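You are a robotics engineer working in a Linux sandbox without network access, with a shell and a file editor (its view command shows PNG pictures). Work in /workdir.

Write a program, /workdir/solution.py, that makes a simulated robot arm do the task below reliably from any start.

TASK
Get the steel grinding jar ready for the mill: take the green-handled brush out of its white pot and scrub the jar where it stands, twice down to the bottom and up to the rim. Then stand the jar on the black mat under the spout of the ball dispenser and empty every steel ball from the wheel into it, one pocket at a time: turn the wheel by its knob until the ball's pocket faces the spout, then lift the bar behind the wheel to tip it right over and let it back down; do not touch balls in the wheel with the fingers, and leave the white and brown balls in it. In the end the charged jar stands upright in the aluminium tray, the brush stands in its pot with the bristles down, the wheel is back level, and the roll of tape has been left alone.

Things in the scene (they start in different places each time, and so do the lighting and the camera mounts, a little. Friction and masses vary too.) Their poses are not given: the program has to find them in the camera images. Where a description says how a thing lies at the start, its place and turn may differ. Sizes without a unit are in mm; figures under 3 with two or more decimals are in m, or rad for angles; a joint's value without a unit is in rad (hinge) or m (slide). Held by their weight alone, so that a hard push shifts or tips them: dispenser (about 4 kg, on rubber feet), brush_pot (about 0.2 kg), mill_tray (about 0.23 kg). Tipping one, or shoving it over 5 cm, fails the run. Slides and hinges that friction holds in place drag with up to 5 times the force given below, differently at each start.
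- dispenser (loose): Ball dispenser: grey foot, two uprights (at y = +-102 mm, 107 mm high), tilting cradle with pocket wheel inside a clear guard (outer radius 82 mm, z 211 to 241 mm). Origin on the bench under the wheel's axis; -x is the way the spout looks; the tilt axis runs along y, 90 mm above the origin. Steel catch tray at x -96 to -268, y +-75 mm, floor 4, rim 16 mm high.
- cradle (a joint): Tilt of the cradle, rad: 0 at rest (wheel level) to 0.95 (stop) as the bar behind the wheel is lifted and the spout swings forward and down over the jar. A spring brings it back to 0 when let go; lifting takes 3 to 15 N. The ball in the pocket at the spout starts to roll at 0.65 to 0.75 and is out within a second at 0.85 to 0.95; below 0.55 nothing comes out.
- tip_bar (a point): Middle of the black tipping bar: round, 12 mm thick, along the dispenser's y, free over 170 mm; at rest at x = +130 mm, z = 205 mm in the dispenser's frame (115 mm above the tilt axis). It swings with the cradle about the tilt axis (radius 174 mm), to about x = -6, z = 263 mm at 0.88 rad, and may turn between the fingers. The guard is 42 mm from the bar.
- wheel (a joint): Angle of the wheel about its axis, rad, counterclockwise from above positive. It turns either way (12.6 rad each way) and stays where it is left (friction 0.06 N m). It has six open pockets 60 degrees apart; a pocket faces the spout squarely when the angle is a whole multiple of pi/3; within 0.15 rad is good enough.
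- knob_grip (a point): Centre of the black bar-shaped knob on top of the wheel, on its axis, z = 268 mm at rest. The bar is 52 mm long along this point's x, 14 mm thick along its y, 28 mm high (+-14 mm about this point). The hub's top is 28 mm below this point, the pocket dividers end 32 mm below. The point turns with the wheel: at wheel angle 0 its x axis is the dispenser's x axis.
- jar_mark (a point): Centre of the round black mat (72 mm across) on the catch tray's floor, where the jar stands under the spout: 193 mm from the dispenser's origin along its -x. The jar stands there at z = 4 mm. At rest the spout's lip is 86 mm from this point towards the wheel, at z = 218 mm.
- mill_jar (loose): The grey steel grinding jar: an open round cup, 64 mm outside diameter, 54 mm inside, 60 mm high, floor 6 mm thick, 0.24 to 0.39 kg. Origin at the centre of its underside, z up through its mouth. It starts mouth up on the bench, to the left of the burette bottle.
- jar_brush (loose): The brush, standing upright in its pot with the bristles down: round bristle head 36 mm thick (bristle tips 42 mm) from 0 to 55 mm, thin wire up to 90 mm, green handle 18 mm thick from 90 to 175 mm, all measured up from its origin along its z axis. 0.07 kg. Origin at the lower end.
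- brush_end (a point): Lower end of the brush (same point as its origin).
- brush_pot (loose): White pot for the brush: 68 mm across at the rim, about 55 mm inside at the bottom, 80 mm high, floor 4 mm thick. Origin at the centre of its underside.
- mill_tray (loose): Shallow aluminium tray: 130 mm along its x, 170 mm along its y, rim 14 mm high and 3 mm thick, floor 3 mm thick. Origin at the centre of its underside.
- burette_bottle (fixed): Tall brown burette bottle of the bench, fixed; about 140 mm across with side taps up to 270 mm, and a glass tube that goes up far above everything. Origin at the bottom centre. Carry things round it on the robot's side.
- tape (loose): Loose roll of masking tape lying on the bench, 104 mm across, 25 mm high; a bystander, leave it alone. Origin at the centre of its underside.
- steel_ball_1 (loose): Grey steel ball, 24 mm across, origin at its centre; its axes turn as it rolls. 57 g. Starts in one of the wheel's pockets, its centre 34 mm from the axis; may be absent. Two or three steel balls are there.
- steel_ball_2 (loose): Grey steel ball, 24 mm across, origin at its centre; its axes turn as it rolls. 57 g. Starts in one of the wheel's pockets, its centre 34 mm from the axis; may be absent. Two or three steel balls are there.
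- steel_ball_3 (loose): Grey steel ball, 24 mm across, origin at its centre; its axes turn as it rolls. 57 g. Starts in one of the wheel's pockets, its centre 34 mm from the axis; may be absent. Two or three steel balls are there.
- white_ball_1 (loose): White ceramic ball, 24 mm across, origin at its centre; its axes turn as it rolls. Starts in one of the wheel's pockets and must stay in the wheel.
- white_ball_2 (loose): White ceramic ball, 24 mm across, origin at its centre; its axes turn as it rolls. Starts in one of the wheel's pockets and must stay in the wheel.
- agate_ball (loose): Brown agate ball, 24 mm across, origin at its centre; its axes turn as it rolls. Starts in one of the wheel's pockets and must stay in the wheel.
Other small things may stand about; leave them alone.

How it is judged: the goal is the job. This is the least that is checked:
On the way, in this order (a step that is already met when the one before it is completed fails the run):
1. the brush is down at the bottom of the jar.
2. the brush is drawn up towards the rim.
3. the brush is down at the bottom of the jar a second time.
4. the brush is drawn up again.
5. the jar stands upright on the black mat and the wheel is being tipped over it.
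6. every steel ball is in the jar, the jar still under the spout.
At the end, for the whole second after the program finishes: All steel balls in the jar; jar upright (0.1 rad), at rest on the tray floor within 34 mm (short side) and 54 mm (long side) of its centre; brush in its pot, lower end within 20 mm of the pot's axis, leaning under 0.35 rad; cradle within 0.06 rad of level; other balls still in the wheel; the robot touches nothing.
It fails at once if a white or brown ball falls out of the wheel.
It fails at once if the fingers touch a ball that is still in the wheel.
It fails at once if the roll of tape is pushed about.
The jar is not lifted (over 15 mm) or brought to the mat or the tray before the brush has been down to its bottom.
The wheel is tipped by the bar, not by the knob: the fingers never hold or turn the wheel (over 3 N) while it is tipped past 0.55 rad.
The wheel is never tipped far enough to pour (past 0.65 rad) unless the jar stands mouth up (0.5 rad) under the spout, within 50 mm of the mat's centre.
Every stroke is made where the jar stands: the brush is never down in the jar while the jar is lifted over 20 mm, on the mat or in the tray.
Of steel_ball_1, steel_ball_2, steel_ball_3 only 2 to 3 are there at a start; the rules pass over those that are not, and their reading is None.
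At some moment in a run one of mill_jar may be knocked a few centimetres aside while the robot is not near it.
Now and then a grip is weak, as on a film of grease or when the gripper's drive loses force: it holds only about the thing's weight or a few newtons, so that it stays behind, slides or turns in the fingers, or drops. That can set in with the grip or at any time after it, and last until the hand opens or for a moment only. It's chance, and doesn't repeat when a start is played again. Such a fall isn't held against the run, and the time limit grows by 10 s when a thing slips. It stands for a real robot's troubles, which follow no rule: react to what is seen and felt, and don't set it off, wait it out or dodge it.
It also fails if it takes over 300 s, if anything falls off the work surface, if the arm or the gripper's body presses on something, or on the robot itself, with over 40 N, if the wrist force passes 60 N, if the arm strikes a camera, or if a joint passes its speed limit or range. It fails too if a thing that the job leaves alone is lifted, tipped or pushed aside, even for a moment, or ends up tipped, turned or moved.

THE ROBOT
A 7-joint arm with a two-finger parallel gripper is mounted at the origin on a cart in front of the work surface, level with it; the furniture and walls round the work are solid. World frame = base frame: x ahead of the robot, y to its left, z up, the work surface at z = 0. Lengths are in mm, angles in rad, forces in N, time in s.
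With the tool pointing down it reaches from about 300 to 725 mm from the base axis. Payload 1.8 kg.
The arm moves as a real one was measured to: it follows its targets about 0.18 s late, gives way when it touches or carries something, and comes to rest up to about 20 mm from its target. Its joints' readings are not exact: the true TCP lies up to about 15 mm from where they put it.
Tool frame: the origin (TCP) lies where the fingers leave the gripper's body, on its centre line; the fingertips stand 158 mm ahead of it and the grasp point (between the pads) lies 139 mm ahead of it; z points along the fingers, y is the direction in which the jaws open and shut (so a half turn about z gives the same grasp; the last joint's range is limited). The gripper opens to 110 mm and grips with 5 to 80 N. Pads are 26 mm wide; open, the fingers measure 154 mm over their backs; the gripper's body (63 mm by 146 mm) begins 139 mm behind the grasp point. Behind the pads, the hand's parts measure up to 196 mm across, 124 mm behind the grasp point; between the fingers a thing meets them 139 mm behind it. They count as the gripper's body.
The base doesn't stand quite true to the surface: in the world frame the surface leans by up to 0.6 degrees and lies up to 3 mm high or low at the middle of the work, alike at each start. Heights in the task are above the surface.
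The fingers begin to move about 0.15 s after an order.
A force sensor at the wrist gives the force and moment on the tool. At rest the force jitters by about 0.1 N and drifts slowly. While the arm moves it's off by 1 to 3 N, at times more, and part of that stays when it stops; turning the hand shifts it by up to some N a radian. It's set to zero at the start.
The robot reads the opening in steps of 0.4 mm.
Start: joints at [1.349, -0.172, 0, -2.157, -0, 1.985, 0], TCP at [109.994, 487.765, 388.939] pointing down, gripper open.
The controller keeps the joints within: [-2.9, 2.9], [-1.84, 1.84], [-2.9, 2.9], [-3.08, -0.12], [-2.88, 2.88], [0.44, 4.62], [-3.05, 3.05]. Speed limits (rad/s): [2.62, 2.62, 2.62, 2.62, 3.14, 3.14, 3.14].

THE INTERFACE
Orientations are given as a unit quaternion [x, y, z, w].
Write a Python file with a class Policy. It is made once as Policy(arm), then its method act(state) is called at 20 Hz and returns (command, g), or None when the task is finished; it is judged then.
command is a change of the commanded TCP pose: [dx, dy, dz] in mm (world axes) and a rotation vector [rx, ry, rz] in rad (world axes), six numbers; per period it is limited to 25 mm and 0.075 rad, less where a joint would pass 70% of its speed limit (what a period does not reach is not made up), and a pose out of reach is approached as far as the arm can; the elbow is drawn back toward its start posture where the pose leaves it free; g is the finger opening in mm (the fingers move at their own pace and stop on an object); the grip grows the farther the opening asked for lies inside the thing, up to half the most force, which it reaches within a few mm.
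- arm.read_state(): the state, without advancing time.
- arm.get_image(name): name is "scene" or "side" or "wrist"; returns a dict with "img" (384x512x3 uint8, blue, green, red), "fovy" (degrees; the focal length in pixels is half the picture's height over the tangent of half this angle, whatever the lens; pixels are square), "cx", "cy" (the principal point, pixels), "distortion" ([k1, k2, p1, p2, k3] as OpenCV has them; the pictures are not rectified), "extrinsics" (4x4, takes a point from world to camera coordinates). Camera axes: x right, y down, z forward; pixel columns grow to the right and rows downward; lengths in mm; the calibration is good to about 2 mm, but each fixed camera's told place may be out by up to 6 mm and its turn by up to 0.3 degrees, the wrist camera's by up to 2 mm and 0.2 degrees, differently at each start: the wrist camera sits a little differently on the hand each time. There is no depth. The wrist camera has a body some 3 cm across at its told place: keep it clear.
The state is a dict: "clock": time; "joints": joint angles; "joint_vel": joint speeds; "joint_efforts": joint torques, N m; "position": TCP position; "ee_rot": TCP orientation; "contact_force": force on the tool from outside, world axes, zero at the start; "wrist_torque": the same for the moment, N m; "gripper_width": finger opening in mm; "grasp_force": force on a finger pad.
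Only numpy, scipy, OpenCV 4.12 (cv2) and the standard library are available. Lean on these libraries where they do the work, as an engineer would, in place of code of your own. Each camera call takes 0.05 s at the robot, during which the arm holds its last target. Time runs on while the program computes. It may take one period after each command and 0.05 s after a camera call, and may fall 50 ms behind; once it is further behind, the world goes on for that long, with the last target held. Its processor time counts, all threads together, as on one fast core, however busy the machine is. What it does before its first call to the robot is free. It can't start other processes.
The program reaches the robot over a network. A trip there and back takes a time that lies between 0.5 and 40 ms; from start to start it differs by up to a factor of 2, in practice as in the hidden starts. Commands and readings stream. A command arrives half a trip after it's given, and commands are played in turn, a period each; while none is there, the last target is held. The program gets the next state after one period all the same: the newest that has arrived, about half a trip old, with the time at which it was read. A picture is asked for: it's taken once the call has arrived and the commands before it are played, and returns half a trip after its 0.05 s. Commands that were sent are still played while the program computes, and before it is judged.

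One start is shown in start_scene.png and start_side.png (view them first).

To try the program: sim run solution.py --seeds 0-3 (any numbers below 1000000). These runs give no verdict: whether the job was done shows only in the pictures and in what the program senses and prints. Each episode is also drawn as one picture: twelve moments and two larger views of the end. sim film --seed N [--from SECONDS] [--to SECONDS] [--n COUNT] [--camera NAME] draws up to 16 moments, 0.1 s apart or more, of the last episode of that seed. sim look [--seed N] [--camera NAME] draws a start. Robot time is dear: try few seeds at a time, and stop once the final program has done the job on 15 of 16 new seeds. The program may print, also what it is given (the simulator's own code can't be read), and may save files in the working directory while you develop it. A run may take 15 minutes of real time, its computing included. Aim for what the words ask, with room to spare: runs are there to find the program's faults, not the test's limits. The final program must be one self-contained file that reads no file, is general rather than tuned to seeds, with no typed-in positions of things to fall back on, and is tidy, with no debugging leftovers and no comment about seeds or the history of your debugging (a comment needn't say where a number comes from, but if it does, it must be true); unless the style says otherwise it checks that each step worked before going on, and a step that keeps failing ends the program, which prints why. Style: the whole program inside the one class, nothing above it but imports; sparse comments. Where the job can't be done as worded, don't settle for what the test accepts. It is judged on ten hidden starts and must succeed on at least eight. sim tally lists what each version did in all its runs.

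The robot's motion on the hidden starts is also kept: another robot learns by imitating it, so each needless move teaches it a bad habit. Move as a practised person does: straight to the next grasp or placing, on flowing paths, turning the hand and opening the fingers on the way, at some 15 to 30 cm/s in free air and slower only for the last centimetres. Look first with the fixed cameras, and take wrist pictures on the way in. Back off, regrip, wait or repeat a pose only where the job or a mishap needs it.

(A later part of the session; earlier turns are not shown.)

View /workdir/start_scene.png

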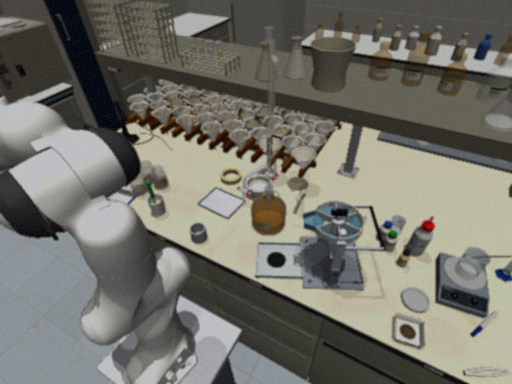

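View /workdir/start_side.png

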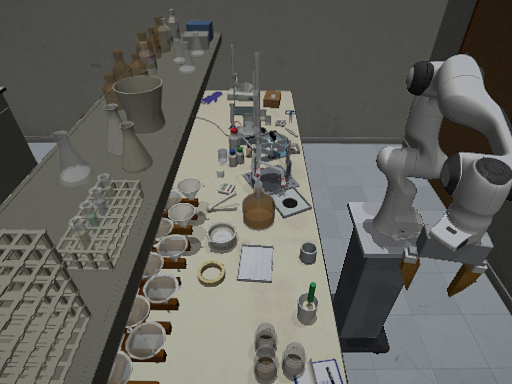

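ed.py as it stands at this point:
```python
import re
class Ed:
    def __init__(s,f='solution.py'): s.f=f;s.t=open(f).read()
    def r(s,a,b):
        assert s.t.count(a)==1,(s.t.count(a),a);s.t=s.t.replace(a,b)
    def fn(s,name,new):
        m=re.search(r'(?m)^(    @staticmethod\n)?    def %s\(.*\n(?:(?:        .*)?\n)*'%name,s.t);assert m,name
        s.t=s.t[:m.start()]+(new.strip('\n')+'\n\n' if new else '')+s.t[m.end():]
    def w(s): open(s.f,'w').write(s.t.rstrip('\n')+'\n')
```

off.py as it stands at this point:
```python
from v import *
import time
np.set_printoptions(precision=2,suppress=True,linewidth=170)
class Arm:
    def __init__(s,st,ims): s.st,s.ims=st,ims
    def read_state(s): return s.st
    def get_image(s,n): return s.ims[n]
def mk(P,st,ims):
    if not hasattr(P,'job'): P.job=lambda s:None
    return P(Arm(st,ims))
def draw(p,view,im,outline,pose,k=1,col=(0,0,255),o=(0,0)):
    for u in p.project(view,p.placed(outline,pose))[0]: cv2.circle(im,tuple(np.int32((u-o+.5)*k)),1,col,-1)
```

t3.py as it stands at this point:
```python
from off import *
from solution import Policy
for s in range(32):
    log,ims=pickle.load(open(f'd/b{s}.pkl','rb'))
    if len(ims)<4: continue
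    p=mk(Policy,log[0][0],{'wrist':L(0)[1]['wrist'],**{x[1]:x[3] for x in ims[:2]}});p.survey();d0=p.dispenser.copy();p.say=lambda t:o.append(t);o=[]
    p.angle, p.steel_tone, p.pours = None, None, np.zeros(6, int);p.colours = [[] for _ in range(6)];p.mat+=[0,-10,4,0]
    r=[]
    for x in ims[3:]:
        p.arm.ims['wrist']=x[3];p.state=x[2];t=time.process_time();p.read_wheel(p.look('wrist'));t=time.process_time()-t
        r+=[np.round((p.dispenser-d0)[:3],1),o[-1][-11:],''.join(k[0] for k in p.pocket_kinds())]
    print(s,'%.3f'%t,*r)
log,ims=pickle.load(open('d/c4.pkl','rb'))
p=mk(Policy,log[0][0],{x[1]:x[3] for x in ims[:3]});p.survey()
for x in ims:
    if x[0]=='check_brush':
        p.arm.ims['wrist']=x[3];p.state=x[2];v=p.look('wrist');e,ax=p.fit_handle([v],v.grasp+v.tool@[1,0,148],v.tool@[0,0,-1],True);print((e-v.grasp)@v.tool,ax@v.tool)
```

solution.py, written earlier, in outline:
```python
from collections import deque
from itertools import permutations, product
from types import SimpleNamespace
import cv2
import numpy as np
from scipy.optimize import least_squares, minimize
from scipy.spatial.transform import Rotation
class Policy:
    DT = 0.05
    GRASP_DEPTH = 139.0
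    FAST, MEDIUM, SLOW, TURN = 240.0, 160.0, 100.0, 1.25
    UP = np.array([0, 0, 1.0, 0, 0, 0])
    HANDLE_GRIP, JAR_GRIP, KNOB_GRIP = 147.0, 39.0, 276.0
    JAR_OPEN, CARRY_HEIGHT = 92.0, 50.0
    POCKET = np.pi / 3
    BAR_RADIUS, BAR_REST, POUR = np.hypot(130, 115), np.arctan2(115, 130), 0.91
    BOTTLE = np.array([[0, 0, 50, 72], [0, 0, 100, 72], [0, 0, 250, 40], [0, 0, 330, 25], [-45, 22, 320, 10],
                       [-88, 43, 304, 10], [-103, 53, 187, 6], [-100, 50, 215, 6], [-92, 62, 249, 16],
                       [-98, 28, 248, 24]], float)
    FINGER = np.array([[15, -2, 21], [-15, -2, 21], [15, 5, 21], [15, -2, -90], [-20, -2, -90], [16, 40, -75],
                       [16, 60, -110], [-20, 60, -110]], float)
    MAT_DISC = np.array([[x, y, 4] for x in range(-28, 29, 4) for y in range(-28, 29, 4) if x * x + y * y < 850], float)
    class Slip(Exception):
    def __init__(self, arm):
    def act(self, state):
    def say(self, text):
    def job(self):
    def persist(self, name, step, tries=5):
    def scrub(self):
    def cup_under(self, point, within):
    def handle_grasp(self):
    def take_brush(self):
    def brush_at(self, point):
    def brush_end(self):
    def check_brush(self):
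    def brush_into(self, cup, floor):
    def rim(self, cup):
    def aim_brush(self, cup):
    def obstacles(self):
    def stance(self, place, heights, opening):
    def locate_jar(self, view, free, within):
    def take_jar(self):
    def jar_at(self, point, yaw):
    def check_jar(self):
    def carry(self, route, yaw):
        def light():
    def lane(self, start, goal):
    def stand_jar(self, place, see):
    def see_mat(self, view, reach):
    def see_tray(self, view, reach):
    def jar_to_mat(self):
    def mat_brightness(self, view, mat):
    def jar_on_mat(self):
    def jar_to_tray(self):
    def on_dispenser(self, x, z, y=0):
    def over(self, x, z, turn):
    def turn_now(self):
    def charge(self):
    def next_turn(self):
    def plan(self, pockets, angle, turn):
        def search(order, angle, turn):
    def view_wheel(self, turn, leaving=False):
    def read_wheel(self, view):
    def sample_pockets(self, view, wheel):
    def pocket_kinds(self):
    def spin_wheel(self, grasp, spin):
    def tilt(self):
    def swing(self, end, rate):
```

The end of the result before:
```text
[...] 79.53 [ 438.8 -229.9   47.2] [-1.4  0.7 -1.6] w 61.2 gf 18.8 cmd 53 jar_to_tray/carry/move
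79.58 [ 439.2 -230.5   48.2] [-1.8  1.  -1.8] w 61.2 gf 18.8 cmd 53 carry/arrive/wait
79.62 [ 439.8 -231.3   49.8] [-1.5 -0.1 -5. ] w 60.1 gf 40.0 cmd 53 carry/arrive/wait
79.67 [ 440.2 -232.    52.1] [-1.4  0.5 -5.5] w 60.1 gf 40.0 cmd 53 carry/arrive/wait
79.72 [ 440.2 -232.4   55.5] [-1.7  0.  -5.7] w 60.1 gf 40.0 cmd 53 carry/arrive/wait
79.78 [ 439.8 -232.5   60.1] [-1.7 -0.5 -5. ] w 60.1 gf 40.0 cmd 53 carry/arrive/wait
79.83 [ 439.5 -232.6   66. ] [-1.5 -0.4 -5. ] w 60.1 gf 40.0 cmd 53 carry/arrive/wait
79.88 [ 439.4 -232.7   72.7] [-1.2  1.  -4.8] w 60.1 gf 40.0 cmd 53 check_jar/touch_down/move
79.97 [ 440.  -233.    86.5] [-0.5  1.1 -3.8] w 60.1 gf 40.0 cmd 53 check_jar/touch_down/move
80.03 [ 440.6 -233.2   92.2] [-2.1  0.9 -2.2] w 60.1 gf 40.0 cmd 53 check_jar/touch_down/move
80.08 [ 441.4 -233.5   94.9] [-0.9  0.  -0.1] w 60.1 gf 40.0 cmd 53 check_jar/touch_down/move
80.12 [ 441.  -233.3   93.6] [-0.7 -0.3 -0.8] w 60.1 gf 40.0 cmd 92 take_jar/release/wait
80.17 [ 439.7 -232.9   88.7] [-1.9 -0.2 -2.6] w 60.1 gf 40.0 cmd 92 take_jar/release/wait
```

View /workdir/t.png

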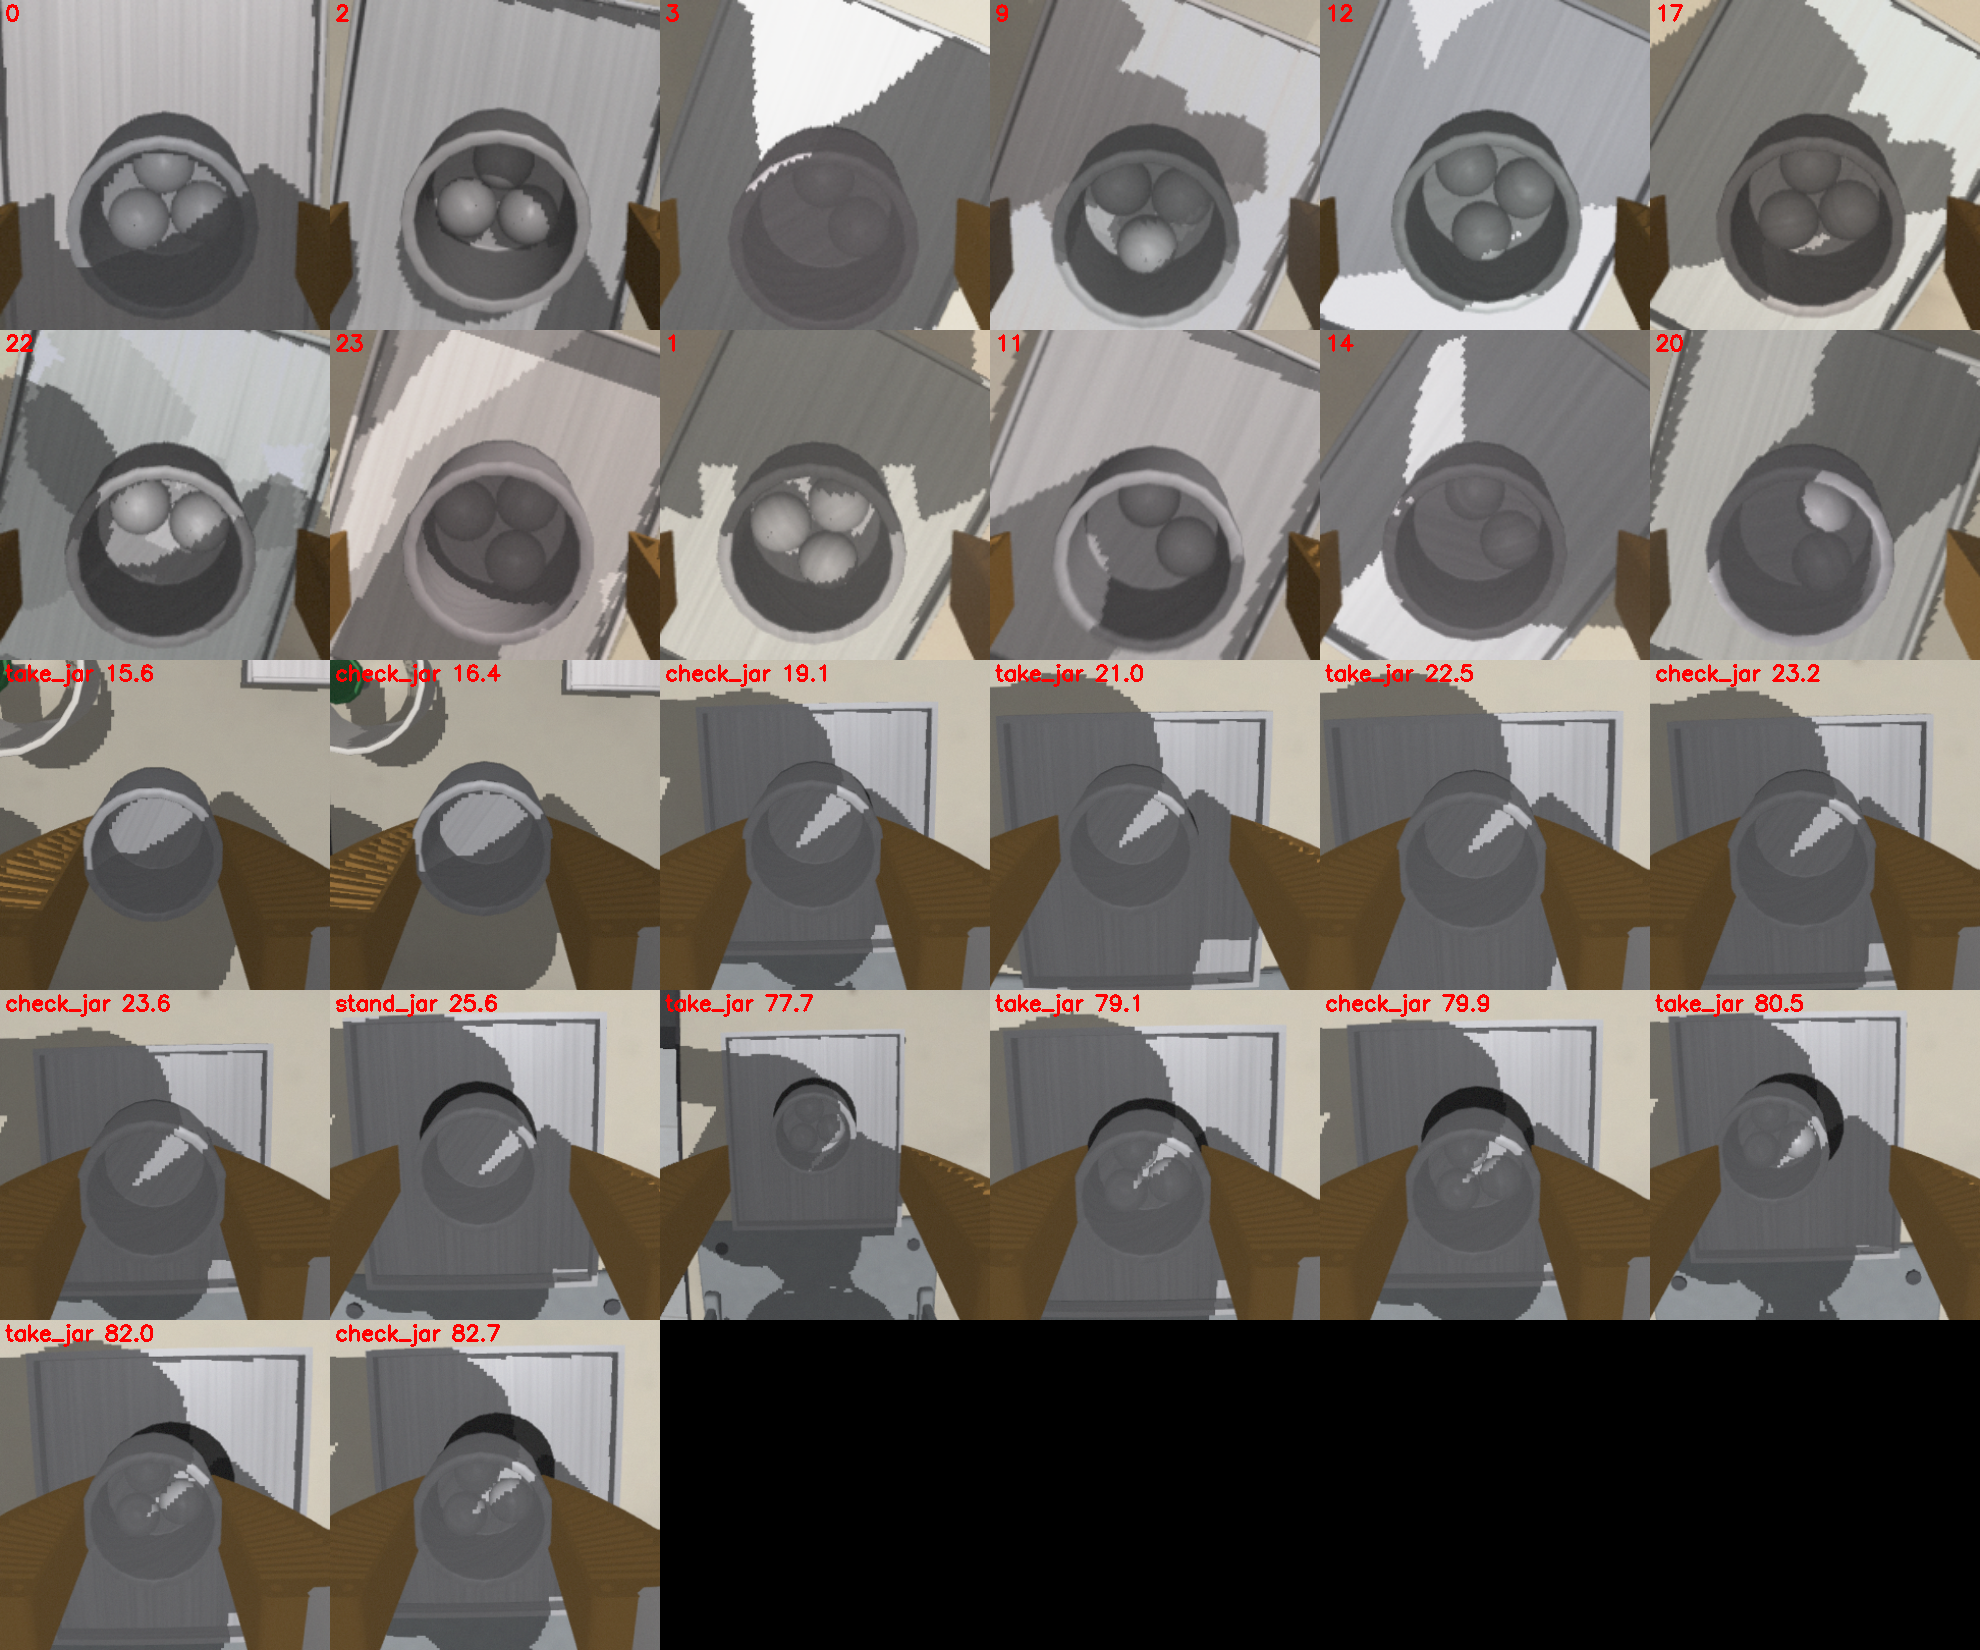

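```bash
cd /workdir; cp dev.py dev_old.py; mkdir -p old; cp d/c{0,2,3,9,12,17,22,23}.pkl old/; sim film --seed 0 --from 45 --to 56 --n 16 --camera scene; sim film --seed 9 --from 43 --to 52 --n 16 --camera scene
cat > cap.py <<'E'
import pickle,copy,sys,numpy as np,io,contextlib,importlib
P=importlib.import_module(sys.argv[1])._P
out=[]
for s in sys.argv[2:]:
    log,ims=pickle.load(open(f'old/c{s}.pkl','rb'));it=iter(ims)
    class A:
        def read_state(_): return log[0][0]
        def get_image(_,n):
            x=next(it);assert x[1]==n;return x[3]
    class Q(P):
        def snap(p,kind,view,**k):
            v=copy.copy(view);v.clear=v.clear.copy();v.edges=None
            out.append(dict(seed=s,t=p.state['clock'],kind=kind,view=v,jar=p.jar.copy(),pot=p.pot.copy(),mat=p.mat.copy(),gripped=copy.deepcopy(p.gripped),**k))
        def locate_jar(p,view,free,within):
            p.snap('locate',view,free=free);r=super().locate_jar(view,free,within);out[-1]['res']=p.jar.copy();return r
        def see_mat(p,view,reach):
            p.snap('mat',view,reach=reach);super().see_mat(view,reach);out[-1]['res']=p.mat.copy()
        def look(p,n):
            v=super().look(n);f=sys._getframe(1).f_code.co_name
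            if f=='check_jar' or f=='take_jar' and p.held: p.snap(f,v)
            return v
    p=Q(A())
    with contextlib.redirect_stdout(io.StringIO()):
        for l in log:
            if p.act(l[0]) is None: break
    print(s,l[0]['clock'],log[-1][0]['clock'])
pickle.dump(out,open('d/cap.pkl','wb'))
E
python3 cap.py dev_old 0 2 3 9 12 17 22 23
```

```text
picture: /workdir/pics/part_0_0.png
picture: /workdir/pics/part_1_9.png
0 89.2333 89.2333
2 83.5333 83.5333
3 75.8167 75.8167
9 80.8833 80.8833
12 74.0333 74.0333
17 85.4667 85.4667
22 64.0833 64.0833
23 88.05 88.05
```

View /workdir/pics/part_0_0.png

View /workdir/pics/part_1_9.png

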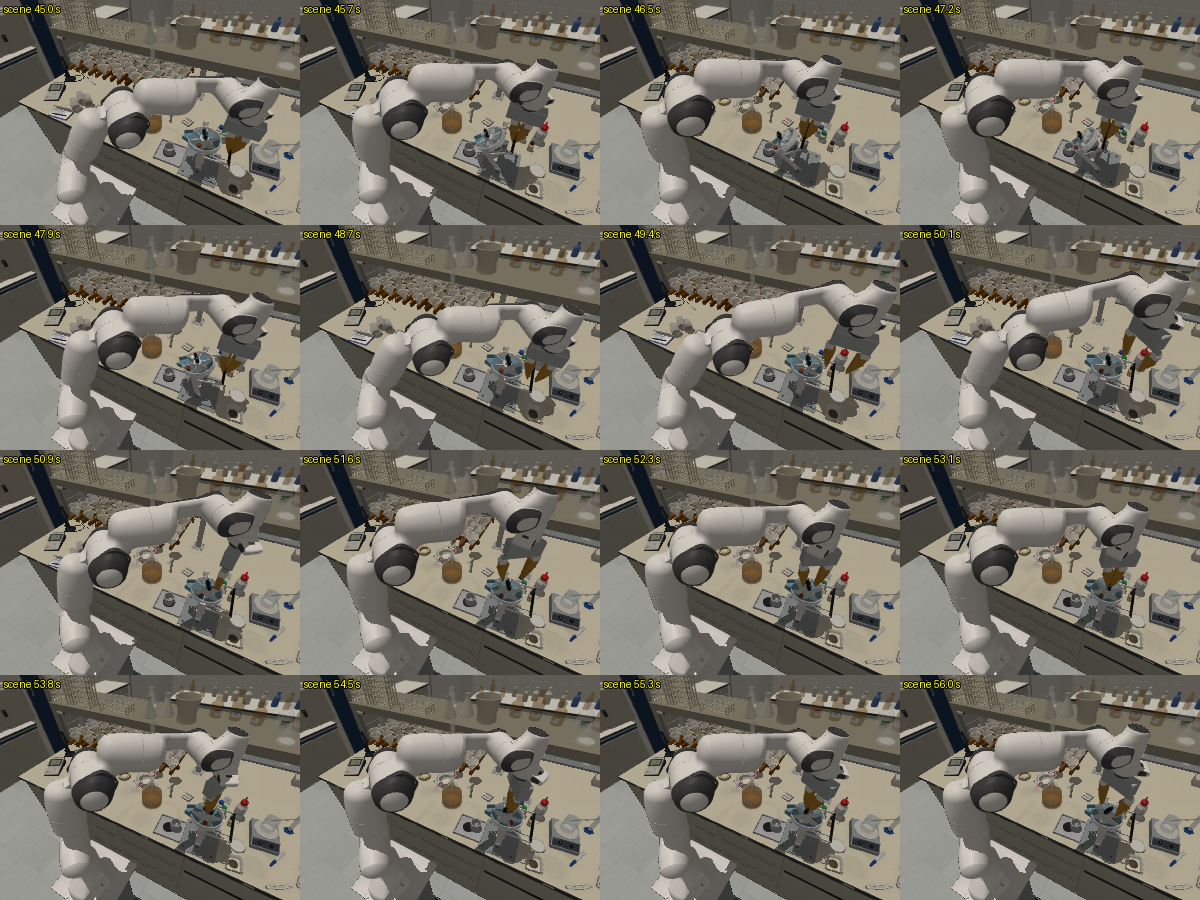

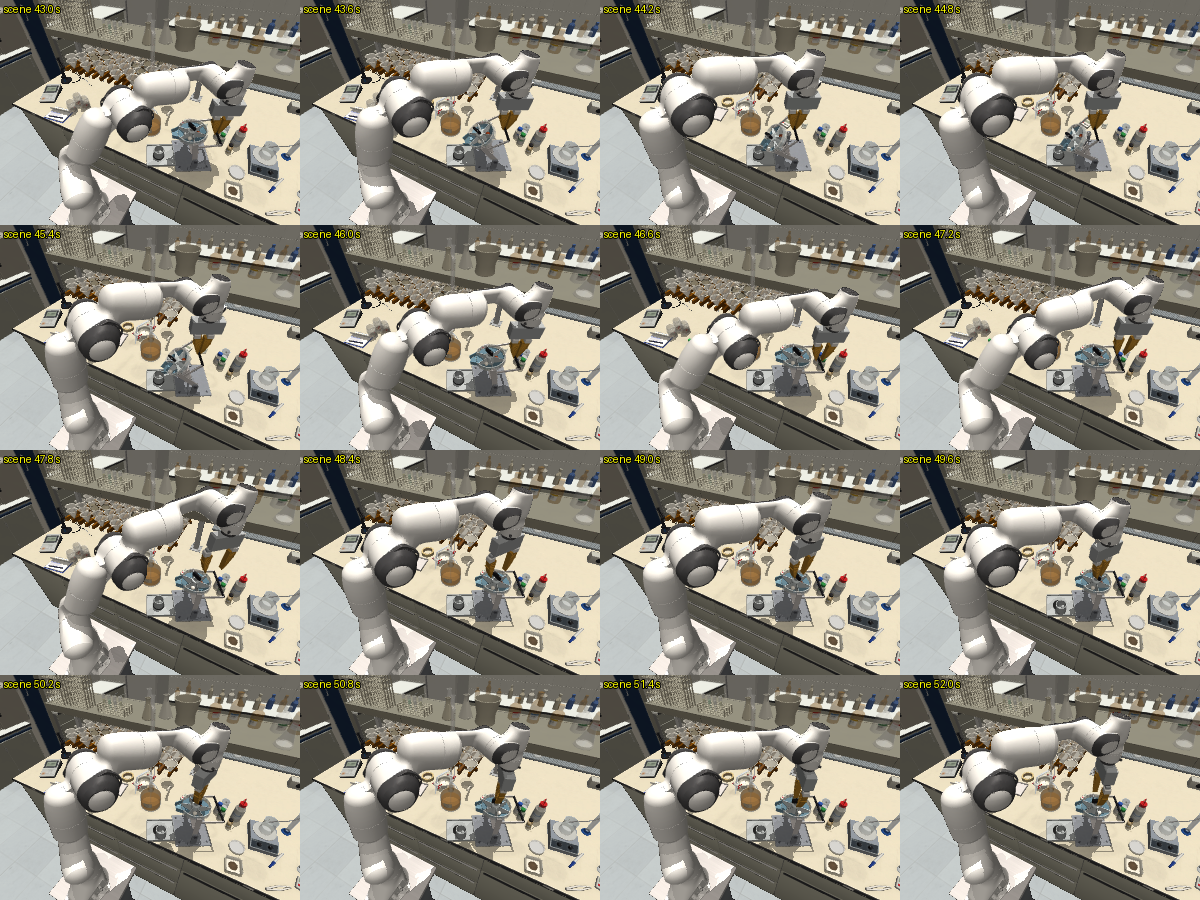

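```bash
cd /workdir; python3 - <<'E'
from ed import Ed
e=Ed()
e.r('weight = view.clear / (size * (size + (0.025 if view.name == "wrist" else 0.04)))','weight = view.clear / (size * (size + 0.003 + 2 * np.median(size[::4, ::4])))')
e.r('''        black = np.nanpercentile(inner, 0.5) + 0.3 if np.isfinite(inner).any() else 0
''','''        steel = self.sample(view.image[..., 1], self.project(view, self.placed(self.box(-60, 0, 60, 4), self.mat)))
        black = np.log(0.62 * np.percentile(steel, 20) + 10)
''')
e.w()
E
cat > t8.py <<'E'
from off import *
from solution import Policy
C=pickle.load(open('d/cap.pkl','rb'));p=mk(Policy,*L(0));p.survey();o=[];p.say=lambda t:o.append(t)
for c in C:
    v=c['view'];p.jar,p.pot,p.mat=c['jar'].copy(),c['pot'],c['mat'].copy();o.clear();h='%s %.1f %s'%(c['seed'],c['t'],c['kind'])
    if c['kind']=='locate':
        p.cover(v,p.placed(np.vstack([p.ring(37,0),p.ring(37,80)]),p.pot)[0])
        n,f=(p.fit(v,p.jar_outline(v,p.jar),p.jar,[r,r,0,0],'xy') for r in (16,66))
        fake=max(p.match(v,p.jar_outline(v,p.jar),(lambda g:g[np.linalg.norm((g-f[0])[:,:2],axis=1)>14])(p.grid(p.jar,[66,66,0,0],[2,2,1,1]))))
        print(h,c['free'],'near %.2f far %.2f second %.2f'%(n[1],f[1],fake),(f[0]-c['res'])[:2])
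    elif c['kind']=='mat':
        p.see_mat(v,c['reach']);print(h,o[0][4:],(p.mat-c['res'])[:2])
    elif c['kind']=='check_jar':
        ex=np.r_[v.grasp+v.tool@c['gripped'],0];q,m=p.fit(v,p.jar_outline(v,ex),ex-[0,0,15,0],[6,6,20,0],'xyz');print(h,q-ex,'%.2f'%m)
E
python3 t8.py > t8.log; grep locate t8.log | awk '{printf "%s\t", $0} NR%2==0{print ""}'; echo; grep " mat " t8.log;  grep check_jar t8.log | paste - -; python3 t3.py | cut -c1-140 | head -31; cat > t_s.py <<'E'
from off import *
from solution import Policy
for s in range(24):
    p=mk(Policy,*L(s));ag=p.agree;o=[]
    p.agree=lambda n,x:(o.append('%s %s'%(n[:3],np.round([m for _,m in x],2))),ag(n,x))[1]
    p.survey();print(s,p.jar[:2].round(),p.tray[:2].round(),p.dispenser.round(2),*o)
E
python3 t_s.py
```

```text
0 5.2 locate xy near 0.49 far 0.49 second 0.19 [ 0.04 -0.03]	0 14.2 locate xyz near 0.78 far 0.78 second 0.25 [ 0.05 -0.39]	
0 21.0 locate xyz near 0.38 far 0.38 second 0.14 [-2.12  1.81]	0 25.6 locate xyz near 0.50 far 0.50 second 0.25 [-0.31 -0.59]	
0 57.8 locate xy near 0.39 far 0.61 second 0.38 [ 0.02 -0.08]	0 58.9 locate xyz near 0.53 far 0.53 second 0.24 [-0.09  0.01]	
0 64.0 locate xyz near 0.49 far 0.49 second 0.27 [ 0.13 -0.06]	0 77.7 locate xyz near 0.55 far 0.55 second 0.20 [-0.01 -0.04]	
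0 80.5 locate xyz near 0.46 far 0.46 second 0.24 [-0.1   0.61]	0 88.7 locate xyz near 0.80 far 0.80 second 0.26 [ 0.03 -0.3 ]	
2 6.2 locate xy near 0.29 far 0.29 second 0.14 [-1.27  6.22]	2 16.6 locate xyz near 0.87 far 0.87 second 0.26 [ 0.25 -0.25]	
2 22.8 locate xyz near 0.75 far 0.75 second 0.22 [ 0.1  -0.41]	2 55.6 locate xy near 0.48 far 0.76 second 0.47 [ 0.01 -0.21]	
2 56.7 locate xyz near 0.80 far 0.80 second 0.31 [ 0.02 -0.03]	2 61.7 locate xyz near 0.74 far 0.74 second 0.29 [ 0.1 -0.2]	
2 75.1 locate xyz near 0.80 far 0.80 second 0.33 [ 0.11 -0.12]	2 83.0 locate xyz near 0.85 far 0.85 second 0.30 [ 0.07 -0.42]	
3 5.8 locate xy near 0.28 far 0.28 second 0.17 [-0.    0.08]	3 16.3 locate xyz near 0.68 far 0.68 second 0.22 [-0.13  0.2 ]	
3 23.0 locate xyz near 0.60 far 0.60 second 0.27 [ 0.13 -0.11]	3 47.1 locate xy near 0.41 far 0.60 second 0.38 [-42.73  -7.92]	
3 48.2 locate xyz near 0.20 far 0.59 second 0.24 [ 0.01 -0.04]	3 48.5 locate xyz near 0.58 far 0.58 second 0.23 [0.01 0.1 ]	
3 54.0 locate xyz near 0.58 far 0.58 second 0.24 [-0.04 -0.23]	3 67.5 locate xyz near 0.56 far 0.56 second 0.27 [-0.01  0.23]	
3 75.4 locate xyz near 0.71 far 0.71 second 0.20 [-0.03  0.15]	9 6.2 locate xy near 0.37 far 0.37 second 0.24 [0.08 0.09]	
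9 17.0 locate xyz near 0.63 far 0.63 second 0.29 [ 3.52 -5.91]	9 23.4 locate xyz near 0.69 far 0.69 second 0.27 [ 0.64 -0.32]	
9 52.6 locate xy near 0.42 far 0.64 second 0.41 [0.08 0.04]	9 53.8 locate xyz near 0.67 far 0.67 second 0.25 [-0.53  0.42]	
9 59.0 locate xyz near 0.71 far 0.71 second 0.25 [ 0.01 -0.13]	9 72.5 locate xyz near 0.62 far 0.62 second 0.24 [0.25 0.03]	
9 80.4 locate xyz near 0.81 far 0.81 second 0.23 [ 0.01 -0.19]	12 6.1 locate xy near 0.43 far 0.43 second 0.24 [ 0.11 -0.02]	
12 16.3 locate xyz near 0.11 far 0.80 second 0.23 [ 0.89 -0.19]	12 16.6 locate xyz near 0.80 far 0.80 second 0.26 [ 0.05 -0.  ]	
12 23.5 locate xyz near 0.79 far 0.79 second 0.28 [-0.12  0.14]	12 66.1 locate xyz near 0.78 far 0.78 second 0.35 [-0.05 -0.5 ]	
12 73.5 locate xyz near 0.84 far 0.84 second 0.23 [-0.15  0.38]	17 5.5 locate xy near 0.34 far 0.34 second 0.15 [-0.02  0.12]	
17 14.7 locate xyz near 0.81 far 0.81 second 0.28 [-0.18  0.24]	17 21.4 locate xyz near 0.79 far 0.79 second 0.23 [-0.15  0.35]	
17 21.6 locate xyz near 0.77 far 0.77 second 0.26 [-0.1   0.16]	17 26.9 locate xyz near 0.77 far 0.77 second 0.26 [ 0.16 -0.1 ]	
17 29.9 locate xy near 0.47 far 0.64 second 0.46 [-28.15 -43.31]	17 31.0 locate xyz near 0.38 far 0.69 second 0.33 [0.04 0.05]	
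17 31.4 locate xyz near 0.56 far 0.56 second 0.27 [0.  0.2]	17 36.4 locate xyz near 0.79 far 0.79 second 0.26 [-0.06  0.08]	
17 77.5 locate xyz near 0.72 far 0.72 second 0.26 [ 0.15 -0.72]	17 85.0 locate xyz near 0.81 far 0.81 second 0.27 [0.04 0.04]	
22 6.4 locate xy near 0.25 far 0.25 second 0.20 [-0.17 -0.32]	22 18.1 locate xyz near 0.76 far 0.76 second 0.28 [ 0.11 -0.24]	
22 24.5 locate xyz near 0.77 far 0.77 second 0.31 [-0.08  0.14]	22 56.3 locate xyz near 0.75 far 0.75 second 0.35 [-0.   -0.12]	
22 63.6 locate xyz near 0.79 far 0.79 second 0.27 [ 0.04 -0.16]	23 5.8 locate xy near 0.32 far 0.32 second 0.16 [-0.03  0.04]	
23 16.3 locate xyz near 0.82 far 0.82 second 0.27 [-0.25  0.46]	23 22.8 locate xyz near 0.76 far 0.76 second 0.31 [0.03 0.07]	
23 45.2 locate xy near 0.45 far 0.71 second 0.41 [-0.07 -0.04]	23 46.4 locate xyz near 0.83 far 0.83 second 0.29 [-0.09  0.19]	
23 51.5 locate xyz near 0.76 far 0.76 second 0.30 [0.09 0.16]	23 79.8 locate xyz near 0.81 far 0.81 second 0.37 [ 0.18 -0.14]	
23 87.6 locate xyz near 0.83 far 0.83 second 0.25 [-0.06  0.06]	
0 23.6 mat mat [  3. -11.   0.   0.] edge 0.000 rim 0.37 [1. 0.]
0 25.6 mat mat [1. 0. 0. 0.] edge 0.250 rim 0.36 [1. 0.]
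0 61.8 mat mat [1. 1. 0. 0.] edge 0.312 rim 0.36 [0. 2.]
0 64.0 mat mat [0. 1. 0. 0.] edge 0.300 rim 0.44 [0. 0.]
2 20.7 mat mat [  8. -18.   0.   0.] edge 0.000 rim 0.52 [0. 0.]
2 22.8 mat mat [-3.  3.  0.  0.] edge 0.288 rim 0.50 [-1.  1.]
2 59.5 mat mat [-1.  1.  0.  0.] edge 0.325 rim 0.36 [0. 0.]
2 61.7 mat mat [0. 0. 0. 0.] edge 0.275 rim 0.51 [0. 1.]
3 20.9 mat mat [ 3. -8.  0.  0.] edge 0.000 rim 0.38 [0. 0.]
3 23.0 mat mat [-4. -1.  0.  0.] edge 0.212 rim 0.45 [0. 1.]
3 51.8 mat mat [0. 0. 0. 0.] edge 0.175 rim 0.42 [0. 0.]
3 54.0 mat mat [0. 1. 0. 0.] edge 0.262 rim 0.41 [-1.  1.]
9 21.3 mat mat [  5. -11.   0.   0.] edge 0.224 rim 0.32 [0. 0.]
9 23.4 mat mat [0. 0. 0. 0.] edge 0.285 rim 0.45 [0. 0.]
9 56.8 mat mat [-5. -3.  0.  0.] edge 0.090 rim 0.36 [-2. -1.]
9 59.0 mat mat [ 1. -1.  0.  0.] edge 0.244 rim 0.49 [0. 0.]
12 21.4 mat mat [ 0. -6.  0.  0.] edge 0.163 rim 0.38 [1. 1.]
12 23.5 mat mat [1. 1. 0. 0.] edge 0.250 rim 0.49 [0. 1.]
17 19.3 mat mat [ -1. -13.   0.   0.] edge 0.000 rim 0.39 [-12. -12.]
17 21.4 mat mat [-13. -12.   0.   0.] edge 0.222 rim 0.50 [0. 1.]
17 24.7 mat mat [0. 1. 0. 0.] edge 0.175 rim 0.35 [0. 1.]
17 26.9 mat mat [0. 0. 0. 0.] edge 0.263 rim 0.50 [0. 0.]
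17 34.3 mat mat [0. 0. 0. 0.] edge 0.163 rim 0.46 [0. 0.]
17 36.4 mat mat [0. 1. 0. 0.] edge 0.275 rim 0.46 [-1.  2.]
22 22.4 mat mat [11. -9.  0.  0.] edge 0.013 rim 0.34 [-1.  1.]
22 24.5 mat mat [-4.  0.  0.  0.] edge 0.262 rim 0.47 [-1.  0.]
23 20.8 mat mat [  0. -13.   0.   0.] edge 0.000 rim 0.45 [0. 0.]
23 22.8 mat mat [2. 2. 0. 0.] edge 0.250 rim 0.50 [0. 0.]
23 49.4 mat mat [0. 0. 0. 0.] edge 0.163 rim 0.45 [0. 0.]
23 51.5 mat mat [0. 0. 0. 0.] edge 0.263 rim 0.46 [0. 0.]
0 16.4 check_jar [-0.69  3.34  0.91  0.  ] 0.53	0 19.1 check_jar [ -1.58   1.61 -13.85   0.  ] 0.38
0 23.2 check_jar [-0.72  0.36 -1.94  0.  ] 0.36	0 23.6 check_jar [-0.86  2.22 10.64  0.  ] 0.40
0 61.1 check_jar [ 0.09 -2.49 -3.59  0.  ] 0.35	0 61.8 check_jar [ 0.83 -0.    0.63  0.  ] 0.44
0 79.9 check_jar [  0.1    3.29 -36.03   0.  ] 0.35	0 82.7 check_jar [0.12 0.47 0.02 0.  ] 0.37
0 86.4 check_jar [ 0.56 -0.22 -0.22  0.  ] 0.51	2 18.8 check_jar [-0.73  0.74  0.59  0.  ] 0.56
2 20.7 check_jar [-0.58  0.97  0.91  0.  ] 0.53	2 58.9 check_jar [ 0.08  0.18 -0.52  0.  ] 0.53
2 59.5 check_jar [ 1.33 -0.23 -0.01  0.  ] 0.56	2 77.3 check_jar [ 0.19  0.18 -0.32  0.  ] 0.56
2 80.6 check_jar [ 0.17 -0.23 -0.48  0.  ] 0.62	3 18.4 check_jar [-0.33 -0.74 -0.25  0.  ] 0.54
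3 20.9 check_jar [ 0.27  0.31 -0.08  0.  ] 0.51	3 51.0 check_jar [ 0.66  0.   -0.23  0.  ] 0.48
3 51.8 check_jar [ 0.56  0.13 -0.17  0.  ] 0.49	3 69.7 check_jar [ 0.37  0.14 -0.34  0.  ] 0.52
3 73.1 check_jar [0.09 0.34 0.13 0.  ] 0.50	9 19.2 check_jar [-0.15  0.21 -0.04  0.  ] 0.58
9 21.3 check_jar [ 0.76 -1.78 -2.44  0.  ] 0.56	9 56.1 check_jar [ 0.14  0.1  -0.56  0.  ] 0.55
9 56.8 check_jar [0.18 0.27 0.18 0.  ] 0.51	9 74.7 check_jar [ 0.3   0.43 -0.13  0.  ] 0.48
9 78.0 check_jar [-0.21  1.05  1.66  0.  ] 0.59	12 18.8 check_jar [-0.2  -0.58 -0.36  0.  ] 0.59
12 21.4 check_jar [-0.5  -0.01 -1.31  0.  ] 0.54	12 68.2 check_jar [-0.27 -0.09  0.39  0.  ] 0.52
12 71.3 check_jar [-0.1   0.42  1.56  0.  ] 0.57	17 16.9 check_jar [-0.12 -0.29 -0.06  0.  ] 0.60
17 19.3 check_jar [0.31 0.57 0.49 0.  ] 0.57	17 24.1 check_jar [ 0.51 -0.64 -0.29  0.  ] 0.56
17 24.7 check_jar [ 0.91 -0.74 -1.16  0.  ] 0.56	17 33.6 check_jar [-0.02 -0.06  0.01  0.  ] 0.55
17 34.3 check_jar [ 0.33 -0.03  0.97  0.  ] 0.55	17 79.8 check_jar [0.42 0.7  0.97 0.  ] 0.53
17 82.7 check_jar [-0.33 -0.04  1.23  0.  ] 0.56	22 20.3 check_jar [-0.07 -0.38 -0.25  0.  ] 0.56
22 22.4 check_jar [ 0.33  0.26 -0.17  0.  ] 0.55	22 58.5 check_jar [-0.71  0.34  0.69  0.  ] 0.51
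22 61.3 check_jar [-0.28  0.28  0.77  0.  ] 0.54	23 18.5 check_jar [-0.04 -0.32  0.75  0.  ] 0.57
23 20.8 check_jar [0.06 0.47 0.96 0.  ] 0.57	23 48.6 check_jar [0.16 0.04 0.42 0.  ] 0.60
23 49.4 check_jar [0. 0. 0. 0.] 0.58	23 82.0 check_jar [0.05 0.29 0.53 0.  ] 0.57
23 85.4 check_jar [0.05 0.05 0.8  0.  ] 0.58	
0 0.028 [  1.6 -11.7  10.3]  0.053 0.66 swsusa [  1.9 -11.2   9.4]  0.055 0.54 swswsa [  1.8 -11.1   9.3]  0.051 0.66 swswsa
1 0.031 [ -2.9 -15.3   8.6] -0.012 0.72 sssuww [ -3.  -12.9   7.9] -0.014 0.58 sssaww [ -2.5 -12.2   8. ] -0.017 0.67 sssaww
2 0.031 [  4.4 -18.8   8.5]  0.018 0.72 wsausw [  3.8 -18.    7.6]  0.009 0.57 wsassw [  3.9 -17.7   8.7]  0.009 0.67 wsassw
3 0.031 [ -2.9 -11.7  10. ] -0.066 0.70 sewuas [ -1.7 -10.7   8.6] -0.063 0.54 sewwas [ -1.2 -10.8   9. ] -0.066 0.66 sewwas
4 0.030 [ -1.6 -12.4   9.7]  0.008 0.68 wasuwe [  0.3 -12.5   6.3]  0.004 0.54 wasswe [  0.9 -13.2   7.4]  0.004 0.65 wasswe
5 0.031 [ -3.8 -10.4   9.1] -0.070 0.71 sssuww [ -1.  -10.4   8. ] -0.068 0.57 sssaww [ -0.5 -11.9   7.3] -0.074 0.68 sssaww
6 0.028 [ -5.9 -14.   10.4]  0.068 0.69 swsuaw [ -5.  -13.4   9.9]  0.064 0.53 swssaw [ -4.8 -13.9   9.4]  0.065 0.63 swssaw
7 0.028 [  4.1 -14.1   7.2] -0.023 0.68 aswuss [  4.5 -12.3   8.2] -0.023 0.55 aswwss [  5.1 -12.5   8.2] -0.025 0.66 aswwss
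8 0.031 [ -8.3 -13.5   8.2]  0.043 0.72 aswusw [ -8.  -11.6   8.2]  0.039 0.56 aswssw [ -7.4 -11.9   8. ]  0.041 0.64 aswssw
9 0.030 [ -0.1 -15.4   9.6]  0.030 0.71 sawusw [  1.3 -15.4   8.7]  0.024 0.56 sawssw [  1.7 -15.9   8.5]  0.026 0.66 sawssw
10 0.029 [ -8.9 -17.7   8. ]  0.005 0.73 swsuas [ -8.2 -15.5   7.2]  0.003 0.57 swswas [ -7.5 -14.9   7. ] -0.000 0.66 swswas
11 0.030 [  9.6 -11.4   8. ] -0.041 0.71 esausw [  8.2 -10.5   7.2] -0.055 0.58 esawsw [  8.  -10.7   7.2] -0.048 0.71 esawsw
13 0.031 [ -0.3 -11.9   9.5] -0.068 0.72 wasuws [  1.1 -12.3   9.1] -0.070 0.59 wassws [  1.3 -13.2   8.7] -0.070 0.68 wassws
14 0.029 [ -2.6 -18.5   9.5]  0.021 0.71 sewuwa [ -2.2 -18.    8.5]  0.019 0.58 sewswa [ -1.9 -17.9   8.7]  0.020 0.64 sewswa
15 0.032 [ -0.1 -11.7   9.4]  0.014 0.69 sweuaw [ 0.7 -7.4  9.2] -0.000 0.54 swesaw [ 2.2 -7.3  9.5]  0.012 0.67 swesaw
16 0.029 [ -1.1 -15.9   9.7]  0.022 0.68 awwuss [ -1.4 -14.6   9. ]  0.022 0.54 awwsss [ -1.  -14.3   9.5]  0.020 0.64 awwsss
17 0.030 [ -5.2 -14.3  11.1] -0.044 0.72 swsuws [ -2.8 -13.8   9.7] -0.045 0.56 swsaws [ -1.7 -14.5  10.2] -0.047 0.69 swsaws
18 0.031 [  0.9 -10.8  10.1]  0.082 0.71 wssusa [  0.8 -10.1   9.4]  0.078 0.53 wsswsa [ 0.8 -9.5  9.6]  0.081 0.64 wsswsa
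19 0.028 [  6.1 -15.3   9.2] -0.021 0.70 awsuwe [  7.4 -12.9   8. ] -0.032 0.59 awsswe [  8.3 -13.2   8.1] -0.024 0.69 awsswe
20 0.031 [-4.1 -9.1  8.8] -0.027 0.71 wesuaw [-3.2 -7.7  8.8] -0.028 0.55 wessaw [-3.  -8.   8.5] -0.029 0.67 wessaw
21 0.032 [-10.1 -13.   10.8]  0.005 0.73 ssausw [ -8.5 -13.    8.9]  0.003 0.54 ssawsw [ -7.5 -14.1   9.3]  0.004 0.65 ssawsw
22 0.029 [ 11.2 -11.1   7.2]  0.014 0.70 easusw [ 12.1 -10.6   7.4]  0.015 0.58 easwsw [ 12.3 -11.    7.7]  0.012 0.67 easwsw
23 0.028 [  2.5 -10.6  11. ]  0.029 0.69 wasusw [  2.7 -10.1  10.2]  0.024 0.55 wasssw [  3.  -10.2  10.5]  0.024 0.66 wasssw
24 0.031 [  1.8 -13.3   7.3]  0.002 0.69 wsausw [  4.9 -10.2   7.3]  0.002 0.52 wsassw [  6.5 -10.9   7.3] -0.000 0.66 wsassw
25 0.032 [ 5.8 -6.1  9.2] -0.064 0.73 waeuws [ 6.4 -4.2  7.5] -0.064 0.59 waesws [ 7.2 -4.   7.7] -0.068 0.72 waesws
26 0.029 [  5.9 -22.7   8.7]  0.026 0.69 wawues [  4.4 -19.8   8.3]  0.012 0.57 wawses [  5.1 -19.3   8.5]  0.027 0.66 wawses
27 0.031 [  0.7 -16.6   8.9]  0.059 0.72 wswuas [  1.7 -17.8   7.3]  0.057 0.55 wswsas [  1.7 -18.6   7.6]  0.056 0.65 wswsas
28 0.031 [  3.8 -15.6   7.5] -0.069 0.71 eswuws [  6.2 -14.7   5.8] -0.071 0.58 eswaws [  7.6 -15.7   6.8] -0.070 0.68 eswaws
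29 0.030 [-6.5 -7.5  9.8] -0.043 0.73 sswuwe [-7.1 -5.8  8. ] -0.059 0.58 sswawe [-7.  -5.9  7.9] -0.048 0.69 sswawe
30 0.029 [  0.8 -10.4   4.9]  0.075 0.70 awsuss [ 0.8 -7.2  7.5]  0.060 0.54 awswss [ 1.3 -7.2  7.1]  0.075 0.63 awswss
31 0.031 [ -3.  -10.4   9.1]  0.006 0.72 sswuwa [ -1.4 -11.7   8.2]  0.005 0.54 sswewa [ -1.1 -12.6   9.1]  0.007 0.62 sswewa
0 [419. 223.] [534. 391.] [ 442.44 -413.96    0.     -1.54] bur [0.87 0.92] mat [0.91] dis [0.75] jar [0.71 0.81] tra [0.63 0.61]
1 [401. 209.] [624. 357.] [ 480.71 -305.66    0.     -1.07] bur [0.88 0.92] mat [0.88] dis [0.75] jar [0.72 0.82] tra [0.7  0.73]
2 [431.  87.] [584. 347.] [ 461.85 -334.56    0.     -1.26] bur [0.87 0.91] mat [0.91] dis [0.76] jar [0.68 0.72] tra [0.74 0.43]
3 [505. 175.] [610. 351.] [ 458.72 -343.31    0.     -1.14] bur [0.88 0.92] mat [0.91] dis [0.76] jar [0.76 0.83] tra [0.71 0.68]
4 [437. 166.] [608. 364.] [ 471.41 -395.04    0.     -1.48] bur [0.85 0.88] mat [0.88] dis [0.73] jar [0.73 0.81] tra [0.69 0.68]
5 [395. 183.] [577. 350.] [ 496.57 -314.31    0.     -1.21] bur [0.86 0.87] mat [0.9] dis [0.75] jar [0.74 0.87] tra [0.69 0.72]
6 [405. 160.] [605. 394.] [ 485.46 -335.95    0.     -1.19] bur [0.86 0.92] mat [0.9] dis [0.73] jar [0.74 0.79] tra [0.69 0.67]
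7 [406. 180.] [627. 347.] [ 480.01 -309.      0.     -1.23] bur [0.86 0.91] mat [0.9] dis [0.76] jar [0.78 0.83] tra [0.72 0.81]
8 [443. 156.] [612. 282.] [ 477.74 -305.28    0.     -1.09] bur [0.86 0.91] mat [0.9] dis [0.75] jar [0.72 0.79] tra [0.67 0.71]
9 [487.  88.] [610. 308.] [ 495.95 -336.78    0.     -1.1 ] bur [0.87 0.91] mat [0.91] dis [0.72] jar [0.76 0.78] tra [0.7  0.69]
10 [431.  95.] [625. 334.] [ 507.47 -340.34    0.     -1.25] bur [0.86 0.86] mat [0.9] dis [0.71] jar [0.71 0.81] tra [0.63 0.59]
11 [436.  87.] [565. 212.] [ 451.08 -332.34    0.     -1.28] bur [0.86 0.89] mat [0.92] dis [0.76] jar [0.65 0.59] tra [0.76 0.54]
12 [386. 254.] [587. 358.] [ 467.95 -309.55    0.     -1.23] bur [0.86 0.92] mat [0.91] dis [0.75] jar [0.73 0.86] tra [0.62 0.76]
13 [410. 133.] [585. 385.] [ 497.14 -311.67    0.     -1.21] bur [0.87 0.9 ] mat [0.91] dis [0.73] jar [0.73 0.83] tra [0.68 0.73]
14 [443.  25.] [571. 292.] [ 496.54 -331.08    0.     -1.08] bur [0.85 0.92] mat [0.89] dis [0.69] jar [0.71 0.75] tra [0.64 0.65]
15 [474. 170.] [634. 310.] [ 511.24 -315.71    0.     -1.18] bur [0.87 0.89] mat [0.91] dis [0.75] jar [0.72 0.84] tra [0.69 0.68]
16 [442. 182.] [611. 315.] [ 482.14 -330.76    0.     -1.21] bur [0.87 0.92] mat [0.9] dis [0.76] jar [0.76 0.83] tra [0.72 0.79]
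17 [379. 217.] [589. 194.] [ 498.73 -343.39    0.     -1.19] bur [0.87 0.91] mat [0.92] dis [0.73] jar [0.77 0.64] tra [0.68 0.76]
18 [480. 120.] [572. 306.] [ 491.5  -343.14    0.     -1.27] bur [0.86 0.9 ] mat [0.9] dis [0.72] jar [0.71 0.78] tra [0.61 0.66]
19 [423. 243.] [614. 314.] [ 473.8  -350.16    0.     -1.31] bur [0.86 0.89] mat [0.9] dis [0.71] jar [0.72 0.84] tra [0.64 0.59]
20 [462.  77.] [578. 334.] [ 469.97 -335.58    0.     -1.14] bur [0.82 0.87] mat [0.92] dis [0.66] jar [0.57 0.74] tra [0.38 0.85]
21 [421. 194.] [550. 265.] [ 501.96 -322.43    0.     -1.25] bur [0.87 0.87] mat [0.88] dis [0.7] jar [0.65 0.83] tra [0.62 0.72]
22 [415. 128.] [554. 191.] [ 459.19 -346.03    0.     -1.14] bur [0.85 0.91] mat [0.89] dis [0.7] jar [0.68 0.8 ] tra [0.66 0.75]
23 [439. 214.] [606. 365.] [ 485.22 -324.79    0.     -1.26] bur [0.86 0.9 ] mat [0.9] dis [0.74] jar [0.68 0.77] tra [0.67 0.71]
Traceback (most recent call last):
  File "/workdir/t3.py", line 17, in <module>
    p.arm.ims['wrist']=x[3];p.state=x[2];v=p.look('wrist');e,ax=p.fit_handle([v],v.grasp+v.tool@[1,0,148],v.tool@[0,0,-1],True);print((e-v.grasp)@v.tool,ax@v.tool)
                                                                ~~~~~~~~~~~~^^^^^^^^^^^^^^^^^^^^^^^^^^^^^^^^^^^^^^^^^^^^^^^^^^^
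  File "/workdir/solution.py", line 1019, in fit_handle
    reach = 50 * view.focal / np.linalg.norm(middle - view.eye)
                 ^^^^^^^^^^
AttributeError: 'list' object has no attribute 'focal'
```

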